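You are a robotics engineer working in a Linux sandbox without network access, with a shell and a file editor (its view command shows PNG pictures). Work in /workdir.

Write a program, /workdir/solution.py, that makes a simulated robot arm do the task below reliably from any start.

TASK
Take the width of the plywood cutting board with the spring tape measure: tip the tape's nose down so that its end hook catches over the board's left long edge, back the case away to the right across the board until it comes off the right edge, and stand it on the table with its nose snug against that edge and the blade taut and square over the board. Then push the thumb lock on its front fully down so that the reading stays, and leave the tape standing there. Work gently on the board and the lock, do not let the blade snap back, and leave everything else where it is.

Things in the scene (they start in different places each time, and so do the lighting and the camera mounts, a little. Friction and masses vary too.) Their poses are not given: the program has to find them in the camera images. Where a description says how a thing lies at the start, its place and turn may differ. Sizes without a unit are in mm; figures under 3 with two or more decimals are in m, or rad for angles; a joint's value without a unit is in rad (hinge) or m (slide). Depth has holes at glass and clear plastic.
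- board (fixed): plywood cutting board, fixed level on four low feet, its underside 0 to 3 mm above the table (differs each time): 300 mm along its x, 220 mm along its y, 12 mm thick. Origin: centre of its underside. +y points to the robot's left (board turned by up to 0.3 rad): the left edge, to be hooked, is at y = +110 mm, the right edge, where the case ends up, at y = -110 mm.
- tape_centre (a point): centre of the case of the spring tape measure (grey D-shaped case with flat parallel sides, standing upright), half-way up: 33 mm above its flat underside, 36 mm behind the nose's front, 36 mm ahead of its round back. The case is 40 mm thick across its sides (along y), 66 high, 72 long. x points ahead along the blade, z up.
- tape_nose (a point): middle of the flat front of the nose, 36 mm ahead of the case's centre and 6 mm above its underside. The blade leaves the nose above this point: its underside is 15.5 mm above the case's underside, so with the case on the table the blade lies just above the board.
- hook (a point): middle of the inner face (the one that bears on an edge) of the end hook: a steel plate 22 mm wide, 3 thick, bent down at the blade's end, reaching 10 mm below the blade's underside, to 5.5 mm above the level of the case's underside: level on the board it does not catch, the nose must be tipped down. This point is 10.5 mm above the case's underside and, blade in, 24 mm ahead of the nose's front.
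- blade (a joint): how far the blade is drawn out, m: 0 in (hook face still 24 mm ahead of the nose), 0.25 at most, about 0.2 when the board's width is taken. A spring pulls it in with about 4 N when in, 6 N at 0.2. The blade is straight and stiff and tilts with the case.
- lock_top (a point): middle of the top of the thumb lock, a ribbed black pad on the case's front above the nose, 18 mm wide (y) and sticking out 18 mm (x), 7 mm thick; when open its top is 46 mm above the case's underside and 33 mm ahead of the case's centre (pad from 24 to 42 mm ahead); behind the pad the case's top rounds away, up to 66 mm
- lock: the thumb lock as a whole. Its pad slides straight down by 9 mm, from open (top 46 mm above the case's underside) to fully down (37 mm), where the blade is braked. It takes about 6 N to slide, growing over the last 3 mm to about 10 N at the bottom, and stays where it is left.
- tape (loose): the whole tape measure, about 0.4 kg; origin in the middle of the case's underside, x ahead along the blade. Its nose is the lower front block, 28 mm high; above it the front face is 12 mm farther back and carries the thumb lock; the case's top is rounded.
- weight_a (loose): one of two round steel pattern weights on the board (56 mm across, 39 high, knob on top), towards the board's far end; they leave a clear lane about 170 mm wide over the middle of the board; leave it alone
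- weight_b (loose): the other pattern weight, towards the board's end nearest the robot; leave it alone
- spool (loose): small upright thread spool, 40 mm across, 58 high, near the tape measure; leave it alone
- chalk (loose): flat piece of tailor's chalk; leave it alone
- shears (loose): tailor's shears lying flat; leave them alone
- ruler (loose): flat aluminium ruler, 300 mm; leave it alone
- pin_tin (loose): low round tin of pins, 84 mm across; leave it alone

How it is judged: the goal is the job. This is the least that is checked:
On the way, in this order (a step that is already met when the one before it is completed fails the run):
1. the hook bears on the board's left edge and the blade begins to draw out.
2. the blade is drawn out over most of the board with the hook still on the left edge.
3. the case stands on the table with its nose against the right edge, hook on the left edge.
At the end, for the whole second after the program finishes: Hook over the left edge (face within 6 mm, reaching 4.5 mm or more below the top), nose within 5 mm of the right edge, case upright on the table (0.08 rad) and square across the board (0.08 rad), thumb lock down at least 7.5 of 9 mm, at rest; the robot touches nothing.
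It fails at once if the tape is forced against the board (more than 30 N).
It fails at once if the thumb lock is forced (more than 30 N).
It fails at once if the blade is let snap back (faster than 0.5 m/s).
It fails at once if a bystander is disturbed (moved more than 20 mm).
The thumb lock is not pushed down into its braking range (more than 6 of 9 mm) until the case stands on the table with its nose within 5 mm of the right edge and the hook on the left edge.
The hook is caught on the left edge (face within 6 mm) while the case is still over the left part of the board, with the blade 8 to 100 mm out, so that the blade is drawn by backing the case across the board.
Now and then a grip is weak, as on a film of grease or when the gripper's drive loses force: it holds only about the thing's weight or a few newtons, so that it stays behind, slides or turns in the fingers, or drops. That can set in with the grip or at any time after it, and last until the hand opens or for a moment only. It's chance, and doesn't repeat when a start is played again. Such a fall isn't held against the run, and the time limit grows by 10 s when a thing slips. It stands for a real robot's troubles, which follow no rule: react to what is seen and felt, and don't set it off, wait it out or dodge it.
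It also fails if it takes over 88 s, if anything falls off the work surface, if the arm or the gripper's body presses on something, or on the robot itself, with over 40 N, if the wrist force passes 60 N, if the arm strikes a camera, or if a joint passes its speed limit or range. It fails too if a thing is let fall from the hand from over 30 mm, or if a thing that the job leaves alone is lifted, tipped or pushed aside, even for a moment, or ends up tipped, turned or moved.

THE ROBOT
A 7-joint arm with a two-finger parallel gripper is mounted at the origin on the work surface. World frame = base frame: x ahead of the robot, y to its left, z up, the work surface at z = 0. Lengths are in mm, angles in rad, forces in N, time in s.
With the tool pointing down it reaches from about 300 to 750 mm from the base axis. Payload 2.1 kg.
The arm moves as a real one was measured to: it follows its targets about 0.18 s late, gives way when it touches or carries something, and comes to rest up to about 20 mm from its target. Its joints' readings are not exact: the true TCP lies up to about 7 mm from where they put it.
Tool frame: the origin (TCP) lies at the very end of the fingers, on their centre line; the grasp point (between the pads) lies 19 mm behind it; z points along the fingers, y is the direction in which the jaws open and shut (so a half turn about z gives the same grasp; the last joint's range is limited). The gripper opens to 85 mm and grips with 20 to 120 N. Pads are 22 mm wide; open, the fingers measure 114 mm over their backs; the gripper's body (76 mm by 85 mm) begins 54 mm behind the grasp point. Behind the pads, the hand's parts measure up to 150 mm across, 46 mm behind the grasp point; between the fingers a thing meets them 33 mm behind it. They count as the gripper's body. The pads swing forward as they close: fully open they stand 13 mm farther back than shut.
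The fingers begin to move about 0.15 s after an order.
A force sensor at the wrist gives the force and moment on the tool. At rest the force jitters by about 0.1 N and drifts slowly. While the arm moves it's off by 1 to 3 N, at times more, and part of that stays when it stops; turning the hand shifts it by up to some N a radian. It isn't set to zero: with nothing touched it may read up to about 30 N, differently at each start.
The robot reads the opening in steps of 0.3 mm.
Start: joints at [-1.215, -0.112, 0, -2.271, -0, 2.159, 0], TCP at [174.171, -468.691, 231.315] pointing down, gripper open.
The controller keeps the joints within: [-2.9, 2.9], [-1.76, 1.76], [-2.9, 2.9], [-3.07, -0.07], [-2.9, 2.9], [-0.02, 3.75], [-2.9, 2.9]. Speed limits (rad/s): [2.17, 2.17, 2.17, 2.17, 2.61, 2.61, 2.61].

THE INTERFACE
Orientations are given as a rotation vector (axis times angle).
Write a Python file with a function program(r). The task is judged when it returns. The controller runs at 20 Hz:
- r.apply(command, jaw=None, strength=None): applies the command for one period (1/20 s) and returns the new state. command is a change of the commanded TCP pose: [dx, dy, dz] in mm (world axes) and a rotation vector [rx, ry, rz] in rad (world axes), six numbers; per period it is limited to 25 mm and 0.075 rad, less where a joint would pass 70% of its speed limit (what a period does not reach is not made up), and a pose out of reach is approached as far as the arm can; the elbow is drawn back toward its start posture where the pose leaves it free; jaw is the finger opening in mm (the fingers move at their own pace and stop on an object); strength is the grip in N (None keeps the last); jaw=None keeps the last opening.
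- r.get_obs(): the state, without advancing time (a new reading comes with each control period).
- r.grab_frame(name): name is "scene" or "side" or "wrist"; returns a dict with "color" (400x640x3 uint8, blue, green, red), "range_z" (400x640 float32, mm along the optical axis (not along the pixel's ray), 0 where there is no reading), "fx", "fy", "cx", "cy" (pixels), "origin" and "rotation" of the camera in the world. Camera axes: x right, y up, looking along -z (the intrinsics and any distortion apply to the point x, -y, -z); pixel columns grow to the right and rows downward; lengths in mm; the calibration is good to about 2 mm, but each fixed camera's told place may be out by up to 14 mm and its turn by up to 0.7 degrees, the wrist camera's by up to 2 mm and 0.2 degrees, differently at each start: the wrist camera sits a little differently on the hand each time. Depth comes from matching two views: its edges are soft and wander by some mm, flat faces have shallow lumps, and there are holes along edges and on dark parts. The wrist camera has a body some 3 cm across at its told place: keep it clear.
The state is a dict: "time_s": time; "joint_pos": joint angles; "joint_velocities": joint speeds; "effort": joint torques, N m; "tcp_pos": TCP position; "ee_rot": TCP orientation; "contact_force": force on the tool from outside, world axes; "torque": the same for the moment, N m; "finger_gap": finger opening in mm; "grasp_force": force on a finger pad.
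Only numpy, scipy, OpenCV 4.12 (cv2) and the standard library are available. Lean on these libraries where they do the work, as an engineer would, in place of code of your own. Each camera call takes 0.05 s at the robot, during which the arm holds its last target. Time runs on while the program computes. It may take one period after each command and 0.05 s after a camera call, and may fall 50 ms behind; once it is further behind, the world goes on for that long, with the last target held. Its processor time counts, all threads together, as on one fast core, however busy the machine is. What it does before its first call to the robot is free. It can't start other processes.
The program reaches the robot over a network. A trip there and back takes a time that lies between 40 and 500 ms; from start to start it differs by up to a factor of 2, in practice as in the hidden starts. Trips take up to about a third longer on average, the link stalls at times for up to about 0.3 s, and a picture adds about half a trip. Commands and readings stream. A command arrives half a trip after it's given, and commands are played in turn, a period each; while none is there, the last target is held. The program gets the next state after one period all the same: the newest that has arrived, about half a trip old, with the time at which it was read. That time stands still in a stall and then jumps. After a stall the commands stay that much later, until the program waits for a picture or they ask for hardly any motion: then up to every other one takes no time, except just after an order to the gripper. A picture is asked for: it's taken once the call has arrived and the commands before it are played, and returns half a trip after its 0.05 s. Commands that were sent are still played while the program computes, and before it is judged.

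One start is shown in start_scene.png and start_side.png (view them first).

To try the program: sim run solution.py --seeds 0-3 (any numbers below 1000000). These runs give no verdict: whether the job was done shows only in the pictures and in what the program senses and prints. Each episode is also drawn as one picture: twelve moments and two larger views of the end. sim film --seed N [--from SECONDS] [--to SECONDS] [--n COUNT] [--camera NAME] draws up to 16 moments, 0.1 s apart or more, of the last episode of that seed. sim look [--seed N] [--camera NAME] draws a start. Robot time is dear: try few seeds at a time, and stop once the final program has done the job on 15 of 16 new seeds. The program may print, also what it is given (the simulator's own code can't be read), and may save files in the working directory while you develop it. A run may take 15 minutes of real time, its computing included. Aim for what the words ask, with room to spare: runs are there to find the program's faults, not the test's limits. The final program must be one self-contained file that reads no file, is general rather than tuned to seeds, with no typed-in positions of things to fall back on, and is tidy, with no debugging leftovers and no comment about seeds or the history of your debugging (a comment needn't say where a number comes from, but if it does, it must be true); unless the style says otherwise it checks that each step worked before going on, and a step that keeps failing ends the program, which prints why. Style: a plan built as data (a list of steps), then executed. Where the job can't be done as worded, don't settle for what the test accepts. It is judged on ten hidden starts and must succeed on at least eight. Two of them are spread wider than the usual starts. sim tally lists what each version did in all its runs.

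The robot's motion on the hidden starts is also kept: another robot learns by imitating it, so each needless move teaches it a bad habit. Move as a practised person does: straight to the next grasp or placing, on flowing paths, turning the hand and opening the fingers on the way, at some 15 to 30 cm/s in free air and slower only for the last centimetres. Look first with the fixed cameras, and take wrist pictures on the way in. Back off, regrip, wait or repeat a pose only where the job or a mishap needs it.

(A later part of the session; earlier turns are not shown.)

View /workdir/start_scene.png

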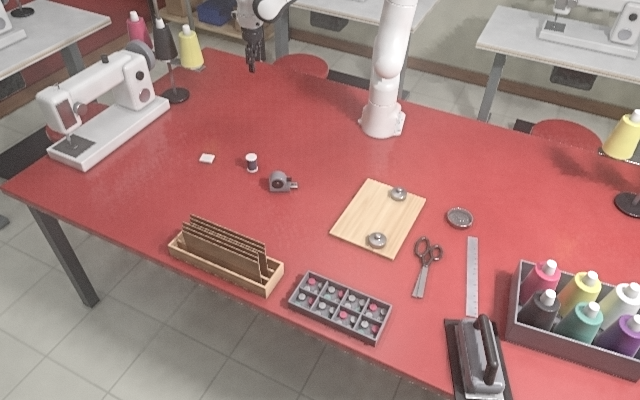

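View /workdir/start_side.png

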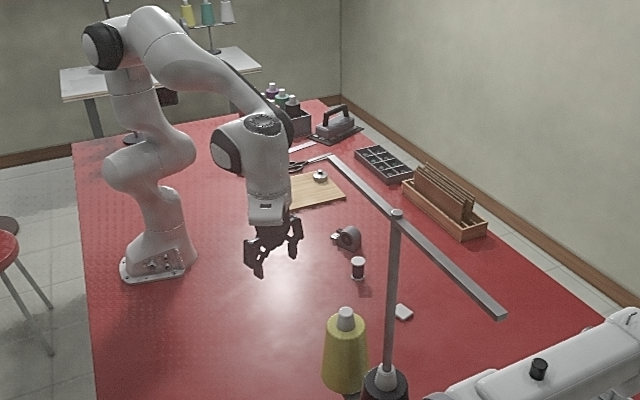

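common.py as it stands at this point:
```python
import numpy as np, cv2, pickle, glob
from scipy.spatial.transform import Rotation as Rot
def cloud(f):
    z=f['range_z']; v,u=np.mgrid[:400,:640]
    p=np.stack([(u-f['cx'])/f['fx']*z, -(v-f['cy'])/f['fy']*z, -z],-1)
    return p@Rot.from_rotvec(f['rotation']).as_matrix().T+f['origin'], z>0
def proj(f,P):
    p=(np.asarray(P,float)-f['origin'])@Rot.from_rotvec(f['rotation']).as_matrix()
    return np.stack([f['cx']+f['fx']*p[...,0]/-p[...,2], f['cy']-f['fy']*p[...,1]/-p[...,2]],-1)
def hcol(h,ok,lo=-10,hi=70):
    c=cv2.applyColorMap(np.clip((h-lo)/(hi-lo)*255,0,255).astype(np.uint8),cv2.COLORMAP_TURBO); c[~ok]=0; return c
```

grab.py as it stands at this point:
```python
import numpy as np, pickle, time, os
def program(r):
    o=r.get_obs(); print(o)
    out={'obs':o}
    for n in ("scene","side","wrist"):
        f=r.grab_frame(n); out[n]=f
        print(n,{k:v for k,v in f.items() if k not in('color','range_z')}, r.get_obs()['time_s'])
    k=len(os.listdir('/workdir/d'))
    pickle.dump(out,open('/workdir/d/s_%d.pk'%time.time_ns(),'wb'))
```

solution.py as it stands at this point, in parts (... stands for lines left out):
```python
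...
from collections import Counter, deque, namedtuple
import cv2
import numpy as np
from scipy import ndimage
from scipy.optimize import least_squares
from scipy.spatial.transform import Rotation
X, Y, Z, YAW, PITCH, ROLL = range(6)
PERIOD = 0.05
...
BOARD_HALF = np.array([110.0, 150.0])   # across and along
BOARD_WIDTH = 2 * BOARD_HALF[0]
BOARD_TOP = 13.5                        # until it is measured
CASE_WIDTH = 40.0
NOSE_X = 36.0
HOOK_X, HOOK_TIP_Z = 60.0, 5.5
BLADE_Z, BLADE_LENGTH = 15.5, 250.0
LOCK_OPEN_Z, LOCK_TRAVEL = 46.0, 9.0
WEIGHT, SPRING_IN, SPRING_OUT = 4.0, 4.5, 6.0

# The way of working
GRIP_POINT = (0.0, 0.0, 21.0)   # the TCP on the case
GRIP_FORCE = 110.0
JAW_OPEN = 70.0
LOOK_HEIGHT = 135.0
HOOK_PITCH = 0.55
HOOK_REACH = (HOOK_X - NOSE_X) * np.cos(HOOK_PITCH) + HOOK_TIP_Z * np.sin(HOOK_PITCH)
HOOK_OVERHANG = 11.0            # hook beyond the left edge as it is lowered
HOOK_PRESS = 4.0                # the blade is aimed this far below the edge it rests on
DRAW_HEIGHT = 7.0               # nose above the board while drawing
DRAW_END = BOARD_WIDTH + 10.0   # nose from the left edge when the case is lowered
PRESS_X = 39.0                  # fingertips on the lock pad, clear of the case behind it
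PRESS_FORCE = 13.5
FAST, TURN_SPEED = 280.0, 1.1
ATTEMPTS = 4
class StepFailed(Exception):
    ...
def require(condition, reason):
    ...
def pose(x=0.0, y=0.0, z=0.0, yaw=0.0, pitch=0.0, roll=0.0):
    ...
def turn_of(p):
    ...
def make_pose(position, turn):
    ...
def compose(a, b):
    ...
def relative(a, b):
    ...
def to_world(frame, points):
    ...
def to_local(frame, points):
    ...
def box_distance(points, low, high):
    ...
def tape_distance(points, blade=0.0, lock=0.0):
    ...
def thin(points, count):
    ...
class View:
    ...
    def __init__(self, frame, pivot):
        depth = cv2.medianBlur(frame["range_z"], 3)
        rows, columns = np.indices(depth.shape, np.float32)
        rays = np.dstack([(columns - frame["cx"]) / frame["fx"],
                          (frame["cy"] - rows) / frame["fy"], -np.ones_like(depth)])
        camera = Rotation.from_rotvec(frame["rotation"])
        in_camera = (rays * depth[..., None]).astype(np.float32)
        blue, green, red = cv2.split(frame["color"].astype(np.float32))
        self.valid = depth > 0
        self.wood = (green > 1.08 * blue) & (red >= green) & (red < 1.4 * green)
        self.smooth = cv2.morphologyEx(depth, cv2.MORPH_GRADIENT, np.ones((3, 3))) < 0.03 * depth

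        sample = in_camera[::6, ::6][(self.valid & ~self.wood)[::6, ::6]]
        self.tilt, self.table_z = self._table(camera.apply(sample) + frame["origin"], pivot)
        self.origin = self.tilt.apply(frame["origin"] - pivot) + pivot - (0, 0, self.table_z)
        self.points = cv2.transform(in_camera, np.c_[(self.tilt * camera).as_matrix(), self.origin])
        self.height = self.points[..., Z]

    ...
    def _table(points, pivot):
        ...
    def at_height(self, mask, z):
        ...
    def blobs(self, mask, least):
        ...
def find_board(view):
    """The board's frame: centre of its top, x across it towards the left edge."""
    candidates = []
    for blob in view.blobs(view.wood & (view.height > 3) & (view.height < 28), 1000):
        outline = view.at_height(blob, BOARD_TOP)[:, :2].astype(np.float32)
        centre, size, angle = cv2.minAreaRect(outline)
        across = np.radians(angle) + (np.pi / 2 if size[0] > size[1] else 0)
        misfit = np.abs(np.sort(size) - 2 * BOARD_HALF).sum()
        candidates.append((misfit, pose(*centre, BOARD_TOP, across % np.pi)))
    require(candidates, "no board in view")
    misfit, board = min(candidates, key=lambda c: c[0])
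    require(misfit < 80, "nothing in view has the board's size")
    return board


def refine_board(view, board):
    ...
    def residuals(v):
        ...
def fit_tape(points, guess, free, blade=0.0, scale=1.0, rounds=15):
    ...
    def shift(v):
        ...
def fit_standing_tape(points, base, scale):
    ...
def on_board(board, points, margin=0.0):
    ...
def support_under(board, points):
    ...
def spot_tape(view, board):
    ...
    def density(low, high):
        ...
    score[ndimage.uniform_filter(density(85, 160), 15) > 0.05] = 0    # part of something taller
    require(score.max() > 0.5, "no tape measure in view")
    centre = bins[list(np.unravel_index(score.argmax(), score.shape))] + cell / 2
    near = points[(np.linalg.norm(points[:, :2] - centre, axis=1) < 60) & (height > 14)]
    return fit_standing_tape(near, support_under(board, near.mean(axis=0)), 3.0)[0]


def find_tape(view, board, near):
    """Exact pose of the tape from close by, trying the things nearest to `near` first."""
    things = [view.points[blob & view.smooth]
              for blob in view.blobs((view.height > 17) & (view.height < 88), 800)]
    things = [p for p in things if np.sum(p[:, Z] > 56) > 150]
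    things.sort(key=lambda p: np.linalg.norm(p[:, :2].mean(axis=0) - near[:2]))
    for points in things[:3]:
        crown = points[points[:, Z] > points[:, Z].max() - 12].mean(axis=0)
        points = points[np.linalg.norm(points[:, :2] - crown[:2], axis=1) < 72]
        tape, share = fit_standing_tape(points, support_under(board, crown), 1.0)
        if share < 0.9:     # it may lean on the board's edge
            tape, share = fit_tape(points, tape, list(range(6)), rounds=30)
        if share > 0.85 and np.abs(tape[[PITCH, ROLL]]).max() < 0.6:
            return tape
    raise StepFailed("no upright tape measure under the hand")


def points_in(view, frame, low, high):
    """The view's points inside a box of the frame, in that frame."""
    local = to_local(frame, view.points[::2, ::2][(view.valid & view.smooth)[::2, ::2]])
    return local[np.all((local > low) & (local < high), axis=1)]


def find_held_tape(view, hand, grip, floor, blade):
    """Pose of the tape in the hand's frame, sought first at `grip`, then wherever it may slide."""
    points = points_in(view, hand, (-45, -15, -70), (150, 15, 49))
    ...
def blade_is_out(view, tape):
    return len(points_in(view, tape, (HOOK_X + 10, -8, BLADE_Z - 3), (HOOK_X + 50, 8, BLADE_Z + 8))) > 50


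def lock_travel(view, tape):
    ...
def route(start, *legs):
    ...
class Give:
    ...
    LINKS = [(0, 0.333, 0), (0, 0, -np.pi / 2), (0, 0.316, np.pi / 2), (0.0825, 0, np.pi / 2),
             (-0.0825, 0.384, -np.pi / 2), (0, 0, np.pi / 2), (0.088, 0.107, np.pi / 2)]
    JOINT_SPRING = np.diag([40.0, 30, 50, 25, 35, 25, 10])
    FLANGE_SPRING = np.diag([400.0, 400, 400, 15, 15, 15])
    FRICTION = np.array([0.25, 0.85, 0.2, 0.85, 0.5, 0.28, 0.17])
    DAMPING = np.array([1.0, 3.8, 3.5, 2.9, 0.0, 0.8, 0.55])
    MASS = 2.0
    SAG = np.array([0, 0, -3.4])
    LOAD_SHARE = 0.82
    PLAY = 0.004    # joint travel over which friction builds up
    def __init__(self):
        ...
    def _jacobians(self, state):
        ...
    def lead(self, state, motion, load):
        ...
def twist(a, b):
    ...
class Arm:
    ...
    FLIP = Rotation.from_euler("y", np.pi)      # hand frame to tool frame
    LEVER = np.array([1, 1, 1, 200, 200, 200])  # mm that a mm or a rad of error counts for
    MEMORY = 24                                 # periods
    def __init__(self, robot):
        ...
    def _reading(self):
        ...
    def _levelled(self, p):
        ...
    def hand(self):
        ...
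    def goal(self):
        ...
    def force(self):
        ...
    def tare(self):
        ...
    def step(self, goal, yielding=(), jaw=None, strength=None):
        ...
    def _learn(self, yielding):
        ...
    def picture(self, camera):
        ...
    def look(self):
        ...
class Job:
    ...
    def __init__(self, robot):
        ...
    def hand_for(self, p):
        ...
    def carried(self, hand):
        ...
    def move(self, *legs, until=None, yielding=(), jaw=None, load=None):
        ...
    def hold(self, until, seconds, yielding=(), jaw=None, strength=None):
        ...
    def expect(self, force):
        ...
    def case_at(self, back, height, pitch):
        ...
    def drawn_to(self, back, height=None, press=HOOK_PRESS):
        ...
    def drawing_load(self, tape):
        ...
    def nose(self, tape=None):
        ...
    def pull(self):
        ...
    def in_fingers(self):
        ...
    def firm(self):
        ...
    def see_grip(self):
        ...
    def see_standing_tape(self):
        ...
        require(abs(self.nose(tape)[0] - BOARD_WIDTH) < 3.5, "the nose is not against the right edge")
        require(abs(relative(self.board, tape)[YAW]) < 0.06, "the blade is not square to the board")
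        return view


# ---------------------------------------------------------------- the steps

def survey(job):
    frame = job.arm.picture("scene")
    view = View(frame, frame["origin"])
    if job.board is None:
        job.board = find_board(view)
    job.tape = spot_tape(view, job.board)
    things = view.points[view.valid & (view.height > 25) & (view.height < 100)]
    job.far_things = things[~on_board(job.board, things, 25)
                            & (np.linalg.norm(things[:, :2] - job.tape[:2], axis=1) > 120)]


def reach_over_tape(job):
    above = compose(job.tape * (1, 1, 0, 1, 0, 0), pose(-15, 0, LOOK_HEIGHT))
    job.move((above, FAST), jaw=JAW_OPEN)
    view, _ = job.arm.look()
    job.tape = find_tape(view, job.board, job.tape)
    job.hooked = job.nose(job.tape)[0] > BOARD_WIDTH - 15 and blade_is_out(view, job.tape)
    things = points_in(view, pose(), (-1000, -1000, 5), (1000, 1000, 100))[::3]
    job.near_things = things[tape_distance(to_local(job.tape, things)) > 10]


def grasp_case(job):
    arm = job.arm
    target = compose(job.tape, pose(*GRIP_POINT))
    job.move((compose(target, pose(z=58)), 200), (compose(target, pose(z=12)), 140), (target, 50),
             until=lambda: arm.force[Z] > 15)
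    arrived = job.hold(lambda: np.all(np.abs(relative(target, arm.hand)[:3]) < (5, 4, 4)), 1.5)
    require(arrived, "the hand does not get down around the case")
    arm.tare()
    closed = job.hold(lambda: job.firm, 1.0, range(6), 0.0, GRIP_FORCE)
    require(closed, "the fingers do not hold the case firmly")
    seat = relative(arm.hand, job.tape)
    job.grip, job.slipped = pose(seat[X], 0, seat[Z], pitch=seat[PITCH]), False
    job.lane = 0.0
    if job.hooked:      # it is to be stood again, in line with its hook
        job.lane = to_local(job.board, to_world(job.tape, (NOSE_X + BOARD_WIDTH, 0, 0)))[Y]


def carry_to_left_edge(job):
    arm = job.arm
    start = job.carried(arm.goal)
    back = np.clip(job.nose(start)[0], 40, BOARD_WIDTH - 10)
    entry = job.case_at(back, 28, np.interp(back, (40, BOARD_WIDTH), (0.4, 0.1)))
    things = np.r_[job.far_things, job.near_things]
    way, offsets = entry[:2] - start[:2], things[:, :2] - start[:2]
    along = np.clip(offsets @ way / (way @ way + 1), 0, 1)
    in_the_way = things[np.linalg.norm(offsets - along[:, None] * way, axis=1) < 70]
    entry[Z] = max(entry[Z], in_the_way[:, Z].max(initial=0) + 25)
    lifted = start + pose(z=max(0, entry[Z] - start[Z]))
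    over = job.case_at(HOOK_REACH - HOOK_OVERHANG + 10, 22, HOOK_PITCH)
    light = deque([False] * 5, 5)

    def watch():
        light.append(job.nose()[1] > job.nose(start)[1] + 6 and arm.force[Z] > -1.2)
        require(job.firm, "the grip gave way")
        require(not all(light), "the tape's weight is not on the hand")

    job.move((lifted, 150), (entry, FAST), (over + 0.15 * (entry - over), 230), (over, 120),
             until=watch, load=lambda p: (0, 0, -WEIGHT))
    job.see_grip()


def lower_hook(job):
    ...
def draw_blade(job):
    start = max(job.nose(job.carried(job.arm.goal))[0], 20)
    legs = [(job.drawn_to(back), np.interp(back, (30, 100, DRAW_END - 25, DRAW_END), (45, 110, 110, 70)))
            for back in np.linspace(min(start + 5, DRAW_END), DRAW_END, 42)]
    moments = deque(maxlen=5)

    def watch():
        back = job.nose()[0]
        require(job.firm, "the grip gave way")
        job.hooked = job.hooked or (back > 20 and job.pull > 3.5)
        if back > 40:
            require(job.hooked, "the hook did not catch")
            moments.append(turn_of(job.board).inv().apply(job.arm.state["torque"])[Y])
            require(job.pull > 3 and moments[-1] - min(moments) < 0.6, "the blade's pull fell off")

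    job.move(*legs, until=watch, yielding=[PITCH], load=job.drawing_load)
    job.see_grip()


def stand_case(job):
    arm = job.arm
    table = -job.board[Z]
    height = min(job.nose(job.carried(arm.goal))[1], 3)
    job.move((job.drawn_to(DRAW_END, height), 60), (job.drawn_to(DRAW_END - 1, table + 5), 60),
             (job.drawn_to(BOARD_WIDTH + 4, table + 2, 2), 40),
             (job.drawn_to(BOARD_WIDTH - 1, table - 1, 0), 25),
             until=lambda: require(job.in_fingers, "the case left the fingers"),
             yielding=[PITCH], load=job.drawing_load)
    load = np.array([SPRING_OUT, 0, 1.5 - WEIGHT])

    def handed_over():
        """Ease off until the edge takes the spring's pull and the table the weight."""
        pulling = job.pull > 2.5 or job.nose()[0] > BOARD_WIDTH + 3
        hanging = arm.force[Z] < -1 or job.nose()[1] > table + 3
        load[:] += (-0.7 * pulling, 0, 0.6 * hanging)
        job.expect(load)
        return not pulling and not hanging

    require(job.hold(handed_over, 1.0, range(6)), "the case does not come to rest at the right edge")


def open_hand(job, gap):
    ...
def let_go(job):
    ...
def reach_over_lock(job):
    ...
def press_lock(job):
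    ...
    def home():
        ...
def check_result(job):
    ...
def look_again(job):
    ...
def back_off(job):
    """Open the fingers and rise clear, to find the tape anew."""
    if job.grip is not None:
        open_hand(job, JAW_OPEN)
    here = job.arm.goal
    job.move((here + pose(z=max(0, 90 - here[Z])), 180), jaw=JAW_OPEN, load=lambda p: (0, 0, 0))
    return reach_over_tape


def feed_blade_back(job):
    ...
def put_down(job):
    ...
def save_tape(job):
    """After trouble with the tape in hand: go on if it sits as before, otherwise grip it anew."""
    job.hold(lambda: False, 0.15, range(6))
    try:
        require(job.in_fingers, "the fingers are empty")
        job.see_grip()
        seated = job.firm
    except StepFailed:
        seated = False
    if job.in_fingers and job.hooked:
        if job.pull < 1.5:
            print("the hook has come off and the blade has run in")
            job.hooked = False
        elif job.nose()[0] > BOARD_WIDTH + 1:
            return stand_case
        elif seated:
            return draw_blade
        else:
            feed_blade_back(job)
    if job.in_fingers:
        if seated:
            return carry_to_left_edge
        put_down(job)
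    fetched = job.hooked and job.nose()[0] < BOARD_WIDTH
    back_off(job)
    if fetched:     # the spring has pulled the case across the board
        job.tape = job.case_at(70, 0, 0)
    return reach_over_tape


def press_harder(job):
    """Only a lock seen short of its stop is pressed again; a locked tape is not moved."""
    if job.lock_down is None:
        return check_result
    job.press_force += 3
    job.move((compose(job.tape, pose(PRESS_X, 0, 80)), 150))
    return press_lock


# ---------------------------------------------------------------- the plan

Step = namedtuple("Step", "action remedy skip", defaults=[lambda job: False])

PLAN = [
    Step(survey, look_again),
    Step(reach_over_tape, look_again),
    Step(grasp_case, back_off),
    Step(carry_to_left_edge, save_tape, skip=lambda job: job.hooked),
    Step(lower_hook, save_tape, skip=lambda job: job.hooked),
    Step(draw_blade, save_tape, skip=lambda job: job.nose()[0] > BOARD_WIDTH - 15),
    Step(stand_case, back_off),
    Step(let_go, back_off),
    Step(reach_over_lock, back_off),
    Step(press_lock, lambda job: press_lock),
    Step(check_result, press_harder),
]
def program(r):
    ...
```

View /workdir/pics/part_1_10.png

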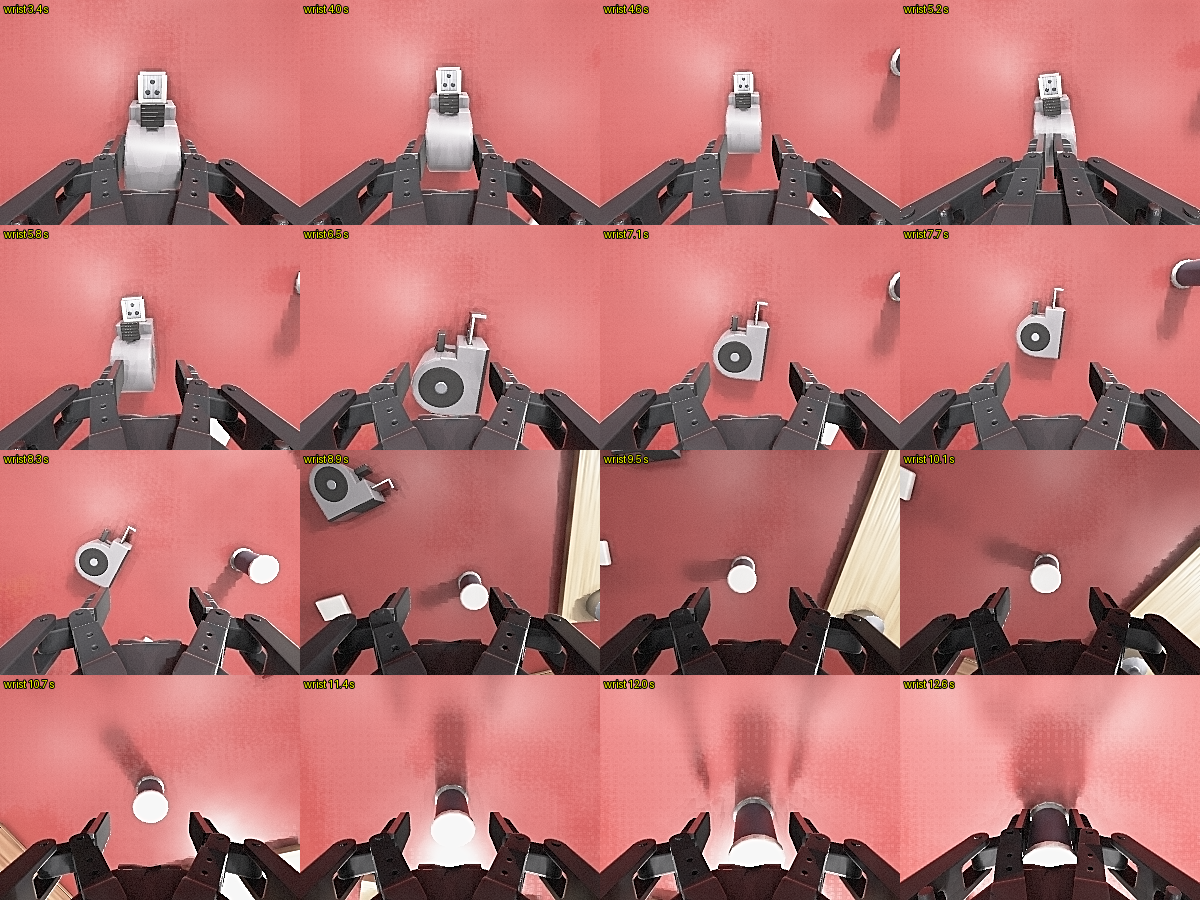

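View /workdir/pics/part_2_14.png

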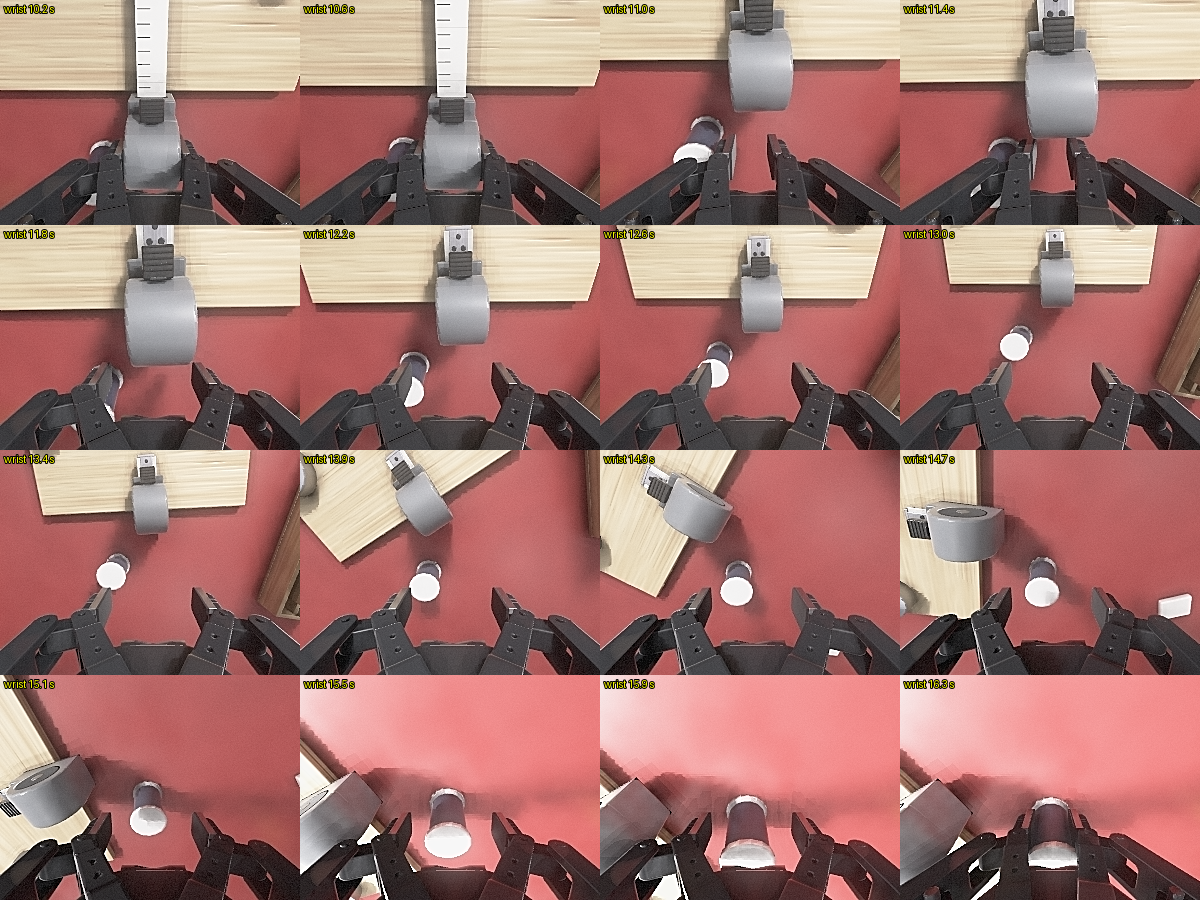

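```bash
cd /workdir; python3 - <<'E'
s=open('solution.py').read()
s=s.replace('''        if share > 0.85 and np.abs(tape[[PITCH, ROLL]]).max() < 0.6:
            return tape
''','''        if share > 0.85 and np.abs(tape[[PITCH, ROLL]]).max() < 0.6 and shows_tape(points, tape):
            return tape
''').replace('''def find_tape(view''','''def shows_tape(points, tape):
    """Whether the crown of the case, the lock's pad and the nose are all among the points."""
    local = to_local(tape, points)
    parts = [((-16, -15, 61), (0, 15, 69)), ((28, -8, 34), (42, 8, 49)), ((26, -21, 25), (37, 21, 31))]
    return all(np.sum(box_distance(local, *part) < 0) > 10 for part in parts)


def find_tape(view''')
s=s.replace('''def points_in(view, frame, low, high):
    """The view's points inside a box of the frame, in that frame."""
    local = to_local(frame, view.points[::2, ::2][(view.valid & view.smooth)[::2, ::2]])
''','''def points_in(view, frame, low, high, where=True):
    """The view's points inside a box of the frame, in that frame."""
    local = to_local(frame, view.points[::2, ::2][(view.valid & view.smooth & where)[::2, ::2]])
''').replace('''    return len(points_in(view, tape, (HOOK_X + 10, -8, BLADE_Z - 3), (HOOK_X + 50, 8, BLADE_Z + 8))) > 50
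''','''    """Whether the strip ahead of the nose shows blade rather than wood."""
    strip = (HOOK_X + 10, -6, BLADE_Z - 6), (HOOK_X + 50, 6, BLADE_Z + 8)
    return len(points_in(view, tape, *strip, ~view.wood)) > max(30, len(points_in(view, tape, *strip, view.wood)))
''')
s=s.replace("job.hooked = job.nose(job.tape)[0] > BOARD_WIDTH - 15 and blade_is_out(view, job.tape)","job.hooked = job.hooked and blade_is_out(view, job.tape)")
s=s.replace('''    lifted = start + pose(z=max(0, entry[Z] - start[Z]))
''','''    lifted = start + pose(z=max(0, max(entry[Z], job.tape[Z] + LIFT) - start[Z]))
''').replace("LOOK_HEIGHT = 135.0\n","LOOK_HEIGHT = 135.0\nLIFT = 55.0                     # takes the fingers clear of a case that stays behind\n")
s=s.replace("(lifted, 150)","(lifted, 170)")
s=s.replace('''    height = min(job.nose(job.carried(arm.goal))[1], 3)
''','''    height = min(job.nose(job.carried(arm.goal))[1], 3)

    def watch():
        require(job.in_fingers, "the case left the fingers")
        require(np.linalg.norm(arm.force) < 16, "something is in the case's way")

''').replace('''             until=lambda: require(job.in_fingers, "the case left the fingers"),
             yielding=[PITCH], load=job.drawing_load)''','''             until=watch, yielding=[PITCH], load=job.drawing_load)''')
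s=s.replace('''        pulling = job.pull > 2.5 or''','''        watch()
        pulling = job.pull > 2.5 or''')
s=s.replace('''            return carry_to_left_edge
        put_down(job)
''','''            return carry_to_left_edge
        if job.arm.force[Z] < -WEIGHT / 2 or abs(job.carried(job.arm.hand)[PITCH]) > 0.2:
            put_down(job)
''')
s=s.replace("Step(draw_blade, save_tape, skip=lambda job: job.nose()[0] > BOARD_WIDTH - 15)","Step(draw_blade, save_tape, skip=lambda job: job.hooked and job.nose()[0] > BOARD_WIDTH - 3)")
open('solution.py','w').write(s)
E
cat > v9.py <<'E'
from common import *
import solution as S, os
np.set_printoptions(precision=0,suppress=True,linewidth=200)
for fn in sorted(glob.glob('d/r_*'),key=os.path.getmtime):
    log,fr=pickle.load(open(fn,'rb')); f=[f for f in fr if f['cam']=='scene'][0]
    v=S.View(f,f['origin']); bs=S.find_board(v); tp=S.spot_tape(v,bs)
    P=v.points[v.valid&(v.height>40)&(v.height<70)]; d=np.linalg.norm(P[:,:2]-tp[:2],axis=1); sp=np.median(P[(d>55)&(d<240)&~S.on_board(bs,P,10)&(P[:,0]<730)],0)
    f=[f for f in fr if f['name']=='reach_over_tape'][0]; v=S.View(f,f['obs']['tcp_pos']); t=S.find_tape(v,bs,tp); t2=S.find_tape(v,bs,sp)
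    L=S.to_local(t,v.points[v.valid&v.smooth]); parts = [((-16, -15, 61), (0, 15, 69)), ((28, -8, 34), (42, 8, 49)), ((26, -21, 25), (37, 21, 31))]
    print(fn,'tape',t[:2],round(t[3],2),'scene err',(t-tp)[:2],round((t-tp)[3],2),'same',np.allclose(t,t2),[int(np.sum(S.box_distance(L,*p)<0)) for p in parts],'spool/tape',S.to_local(tp,sp)[:2],'spool/board',S.to_local(bs,sp)[:2],'tape/board',S.to_local(bs,tp[:3])[:2])
E
python3 v9.py
```

```text
d/r_1556_501.pk tape [ 486. -232.] 2.2 scene err [ 1. -2.] -0.08 same True [841, 318, 244] spool/tape [-95. -22.] spool/board [-384.   57.] tape/board [-322.  132.]
d/r_1543_483.pk tape [ 456. -357.] 1.6 scene err [-6. -2.] -0.02 same True [837, 344, 231] spool/tape [   5. -135.] spool/board [-406.   95.] tape/board [-382.  228.]
d/r_1537_502.pk tape [ 616. -353.] 1.19 scene err [ 8. -5.] 0.02 same True [867, 351, 233] spool/tape [-30. 180.] spool/board [-391.  -73.] tape/board [-377. -256.]
d/r_1554_514.pk tape [ 525. -401.] 1.41 scene err [ 6. -9.] 0.1 same True [825, 326, 230] spool/tape [71. 77.] spool/board [-331.   52.] tape/board [-403.  -24.]
d/r_1552_523.pk tape [ 428. -331.] 1.31 scene err [ 0. -2.] -0.06 same True [831, 323, 213] spool/tape [ 102. -143.] spool/board [-373. -155.] tape/board [-482.  -17.]
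d/r_1547_495.pk tape [ 510. -359.] 1.91 scene err [-11.   1.] -0.08 same True [870, 336, 229] spool/tape [98. 61.] spool/board [-372.  129.] tape/board [-426.   26.]
d/r_1541_503.pk tape [ 654. -256.] 2.14 scene err [-6. -3.] -0.11 same True [852, 342, 202] spool/tape [106. 178.] spool/board [-379.   38.] tape/board [-336. -165.]
d/r_1529_491.pk tape [ 435. -235.] 1.83 scene err [  8. -12.] -0.06 same True [801, 335, 214] spool/tape [-142. -137.] spool/board [-472. -111.] tape/board [-411.   78.]
d/r_1540_514.pk tape [ 400. -387.] 1.85 scene err [  2. -15.] -0.05 same True [765, 315, 198] spool/tape [  61. -216.] spool/board [-268.  -59.] tape/board [-433.   93.]
d/r_1575_506.pk tape [ 542. -427.] 1.46 scene err [ -4. -10.] -0.1 same True [823, 334, 220] spool/tape [131. -74.] spool/board [-433.   14.] tape/board [-549.  110.]
d/r_1554_498.pk tape [ 397. -264.] 1.67 scene err [ 6. -3.] 0.01 same True [864, 335, 216] spool/tape [ -52. -171.] spool/board [-198.   50.] tape/board [-125.  213.]
d/r_1557_509.pk tape [ 493. -313.] 1.56 scene err [ 13. -11.] 0.16 same True [842, 361, 215] spool/tape [-55.  75.] spool/board [-439.   71.] tape/board [-387.   -6.]
d/r_1540_513.pk tape [ 598. -280.] 1.87 scene err [16. -4.] -0.13 same True [821, 325, 231] spool/tape [ 49. 141.] spool/board [-346.  131.] tape/board [-356.  -18.]
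d/r_1530_520.pk tape [ 446. -231.] 2.11 scene err [-0.  7.] 0.05 same True [871, 327, 237] spool/tape [-143.  -52.] spool/board [-309.  -81.] tape/board [-242.   56.]
d/r_1542_514.pk tape [ 505. -221.] 1.73 scene err [11. -9.] 0.11 same True [846, 351, 222] spool/tape [-65.  55.] spool/board [-410.   84.] tape/board [-333.   46.]
d/r_1536_478.pk tape [ 559. -224.] 2.29 scene err [11. -4.] -0.02 same True [818, 362, 206] spool/tape [-109.   38.] spool/board [-449. -171.] tape/board [-360.  -98.]
```

```bash
cd /workdir; python3 - <<'E'
s=open('solution.py').read()
a=s.index("def survey(job)"); b=s.index("def reach_over_tape")
s=s[:a]+'''def survey(job):
    frame = job.arm.picture("scene")
    view = View(frame, frame["origin"])
    first = job.board is None
    if first:
        job.board = find_board(view)
    job.tape = spot_tape(view, job.board)
    if first:
        tall = view.points[view.valid & (view.height > 32) & (view.height < 100)]
        tall = tall[np.linalg.norm(tall[:, :2] - job.tape[:2], axis=1) > 65]
        job.far_things = tall
        job.lane = choose_lane(view, job.board, job.tape, tall)


'''+s[b:]
s=s.replace('''def points_in(view''','''def choose_lane(view, board, tape, tall):
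    """The lane nearest the board's middle that leaves the case and the fingers room to land."""
    flat = view.at_height(view.valid & view.grey & (np.abs(view.height) < 12), 4.0)
    flat = flat[~on_board(board, flat, 12) & (np.linalg.norm(flat[:, :2] - tape[:2], axis=1) > 90)]
    nose = BOARD_WIDTH / 2 - DRAW_END
    needs = [(np.r_[flat, tall], nose - 2 * NOSE_X, CASE_WIDTH / 2),
             (tall[~on_board(board, tall, 25)], nose - NOSE_X - 15, 50.0)]

    def room(lane):
        return min(box_distance(to_local(board, points)[:, :2], (rear, lane - half),
                                (-BOARD_WIDTH / 2, lane + half)).min(initial=25)
                   for points, rear, half in needs)

    return max(sorted(np.arange(-30.0, 31, 5), key=abs), key=room)


def points_in(view''')
s=s.replace("        self.smooth = ","        self.grey = (red < 1.15 * green) & ~self.wood\n        self.smooth = ")
s=s.replace("    job.lane = 0.0\n    if job.hooked","    if job.hooked")
s=s.replace("job.lane = to_local(job.board, to_world(job.tape, (NOSE_X + BOARD_WIDTH, 0, 0)))[Y]","hook = to_world(job.tape, (NOSE_X + job.nose(job.tape)[0], 0, 0))\n        job.lane = to_local(job.board, hook)[Y]")
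open('solution.py','w').write(s)
E
cat > v10.py <<'E'
from common import *
import solution as S, os
ims=[]
for fn in sorted(glob.glob('d/r_*'),key=os.path.getmtime):
    log,fr=pickle.load(open(fn,'rb')); f=[f for f in fr if f['cam']=='scene'][0]
    v=S.View(f,f['origin']); bs=S.find_board(v); tp=S.spot_tape(v,bs)
    tall = v.points[v.valid & (v.height > 32) & (v.height < 100)]; tall = tall[np.linalg.norm(tall[:, :2] - tp[:2], axis=1) > 65]
    lane=S.choose_lane(v,bs,tp,tall)
    im=f['color'].copy(); im[v.valid&v.grey&(abs(v.height)<12)]=(255,0,0); im[v.valid&(v.height>32)&(v.height<100)&(np.linalg.norm(v.points[...,:2]-tp[:2],axis=-1)>65)]=(0,255,0)
    ims.append(cv2.putText(cv2.resize(im[110:290,170:470],None,fx=1.5,fy=1.5),'%s %d'%(fn[4:-3],lane),(5,20),0,.6,(0,0,0),2))
cv2.imwrite('a.png',np.vstack([np.hstack(ims[i:i+4]) for i in range(0,16,4)]))
E
python3 v10.py
```

View /workdir/a.png

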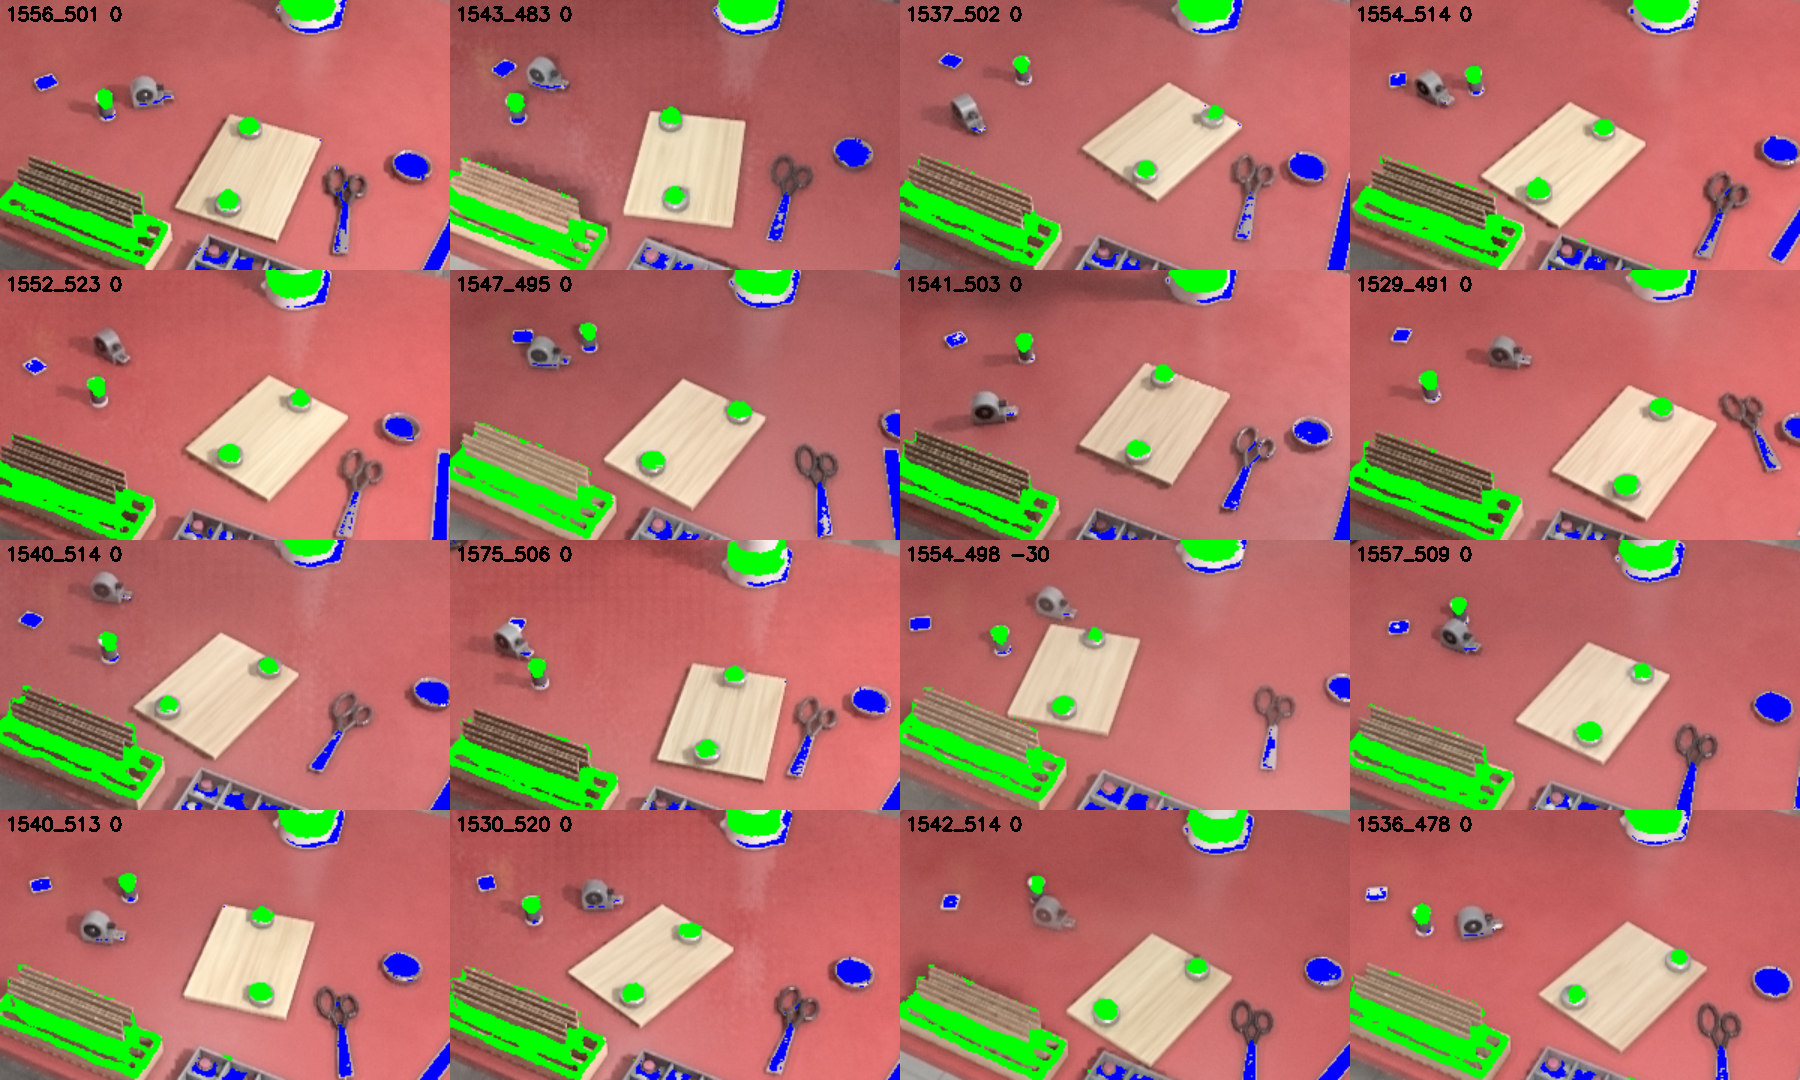

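```bash
cd /workdir; python3 - <<'E'
s=open('solution.py').read()
s=s.replace('''    for blob in view.blobs(view.wood & (view.height > 3) & (view.height < 28), 1000):
''','''    low_wood = (view.wood & (view.height > 3) & (view.height < 28)).astype(np.uint8)
    for blob in view.blobs(cv2.morphologyEx(low_wood, cv2.MORPH_OPEN, np.ones((5, 5))) > 0, 1000):
''')
open('solution.py','w').write(s)
E
cat > grab.py <<'E'
import pickle
def program(r):
    f=r.grab_frame('scene'); pickle.dump(f,open('/workdir/d/g_%d_%d.pk'%tuple(f['origin'][:2]),'wb')); print('%d_%d'%tuple(f['origin'][:2]))
E
sim run grab.py --seeds 100-129 | grep -E '^seed|^    [0-9]' | paste - - | awk '{print $2,$NF}' > keys.txt
cat > v11.py <<'E'
from common import *
import solution as S, os
ims=[];np.set_printoptions(precision=2,suppress=True)
for l in open('keys.txt'):
    sd,k=l.split(); 
    if not os.path.exists('d/g_%s.pk'%k): continue
    f=pickle.load(open('d/g_%s.pk'%k,'rb'))
    v=S.View(f,f['origin']); bs=S.find_board(v); tp=S.spot_tape(v,bs)
    tall = v.points[v.valid & (v.height > 32) & (v.height < 100)]; tall = tall[np.linalg.norm(tall[:, :2] - tp[:2], axis=1) > 65]
    lane=S.choose_lane(v,bs,tp,tall); im=f['color'].copy()
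    un=lambda P:v.tilt.inv().apply(P+[0,0,v.table_z]-f['origin'])+f['origin']
    cv2.polylines(im,[proj(f,un(S.to_world(bs,[(110,150,0),(110,-150,0),(-110,-150,0),(-110,150,0)]))).round().astype(np.int32)],True,(255,0,0))
    cv2.polylines(im,[proj(f,un(S.to_world(tp,[(0,0,66),(0,0,17),(130,0,17)]))).round().astype(np.int32)],False,(0,255,0))
    print(sd,bs[[0,1,3]],tp[[0,1,3]],lane)
    ims.append(cv2.putText(cv2.resize(im[110:290,160:480],None,fx=1.2,fy=1.2),'%s %d'%(sd,lane),(5,20),0,.6,(0,0,0),2))
while len(ims)%5: ims.append(ims[0]*0)
cv2.imwrite('a.png',np.vstack([np.hstack(ims[i:i+5]) for i in range(0,len(ims),5)]))
E
python3 v11.py
```

View /workdir/a.png

```text
100: [514.28  68.9    1.29] [ 452.31 -205.53    1.87] 0.0
101: [530.09  36.19   1.63] [ 442.65 -401.      1.42] 0.0
102: [508.86  47.7    1.45] [ 343.61 -397.27    1.63] 0.0
103: [594.31  19.51   1.79] [ 477.25 -424.28    1.19] 0.0
104: [554.39  32.54   1.34] [ 522.96 -220.55    1.62] 0.0
105: [528.62  -8.4    1.58] [ 596.77 -231.18    1.83] 0.0
106: [578.68  21.64   1.55] [ 580.96 -283.9     1.08] 0.0
107: [527.22  66.3    1.71] [ 422.06 -352.49    1.95] 0.0
108: [603.61 -34.71   1.48] [ 450.93 -309.25    1.1 ] 0.0
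109: [557.6  170.05   1.46] [ 528.44 -289.7     1.78] 0.0
110: [572.79 102.32   1.57] [ 489.22 -369.17    1.65] 0.0
111: [546.71  12.32   1.67] [ 528.06 -221.2     1.97] 0.0
112: [508.47  60.07   1.28] [ 688.59 -226.      1.66] 0.0
113: [430.31  42.97   1.64] [ 559.02 -226.19    2.03] 0.0
114: [488.18   3.72   1.69] [ 475.64 -294.9     2.11] 0.0
115: [564.44  30.69   1.76] [ 420.22 -406.65    1.72] 0.0
116: [597.82  91.26   1.84] [ 369.64 -296.63    1.02] 0.0
117: [523.14 -22.29   1.48] [ 644.96 -247.68    2.19] 0.0
118: [474.95  16.68   1.41] [ 536.18 -304.29    1.44] 0.0
119: [509.89 112.53   1.36] [ 344.77 -359.24    1.23] 0.0
120: [571.21 -64.8    1.66] [ 467.21 -314.82    1.66] 0.0
121: [522.94  90.44   1.61] [ 580.31 -361.72    1.42] 0.0
122: [499.41  75.74   1.4 ] [ 512.42 -371.1     1.46] 0.0
123: [572.59 -14.64   1.38] [ 376.53 -261.55    1.56] 0.0
124: [559.87 178.07   1.72] [ 517.27 -362.91    1.52] 0.0
125: [460.61 -55.01   1.38] [ 396.08 -340.26    1.01] 0.0
126: [594.41 118.88   1.85] [ 478.9  -287.03    1.27] 0.0
127: [506.39  26.12   1.82] [ 466.81 -390.86    1.22] 0.0
128: [490.89 126.33   1.51] [ 633.67 -267.39    1.4 ] 0.0
129: [486.9  -11.84   1.81] [ 535.45 -310.74    1.7 ] 0.0
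```

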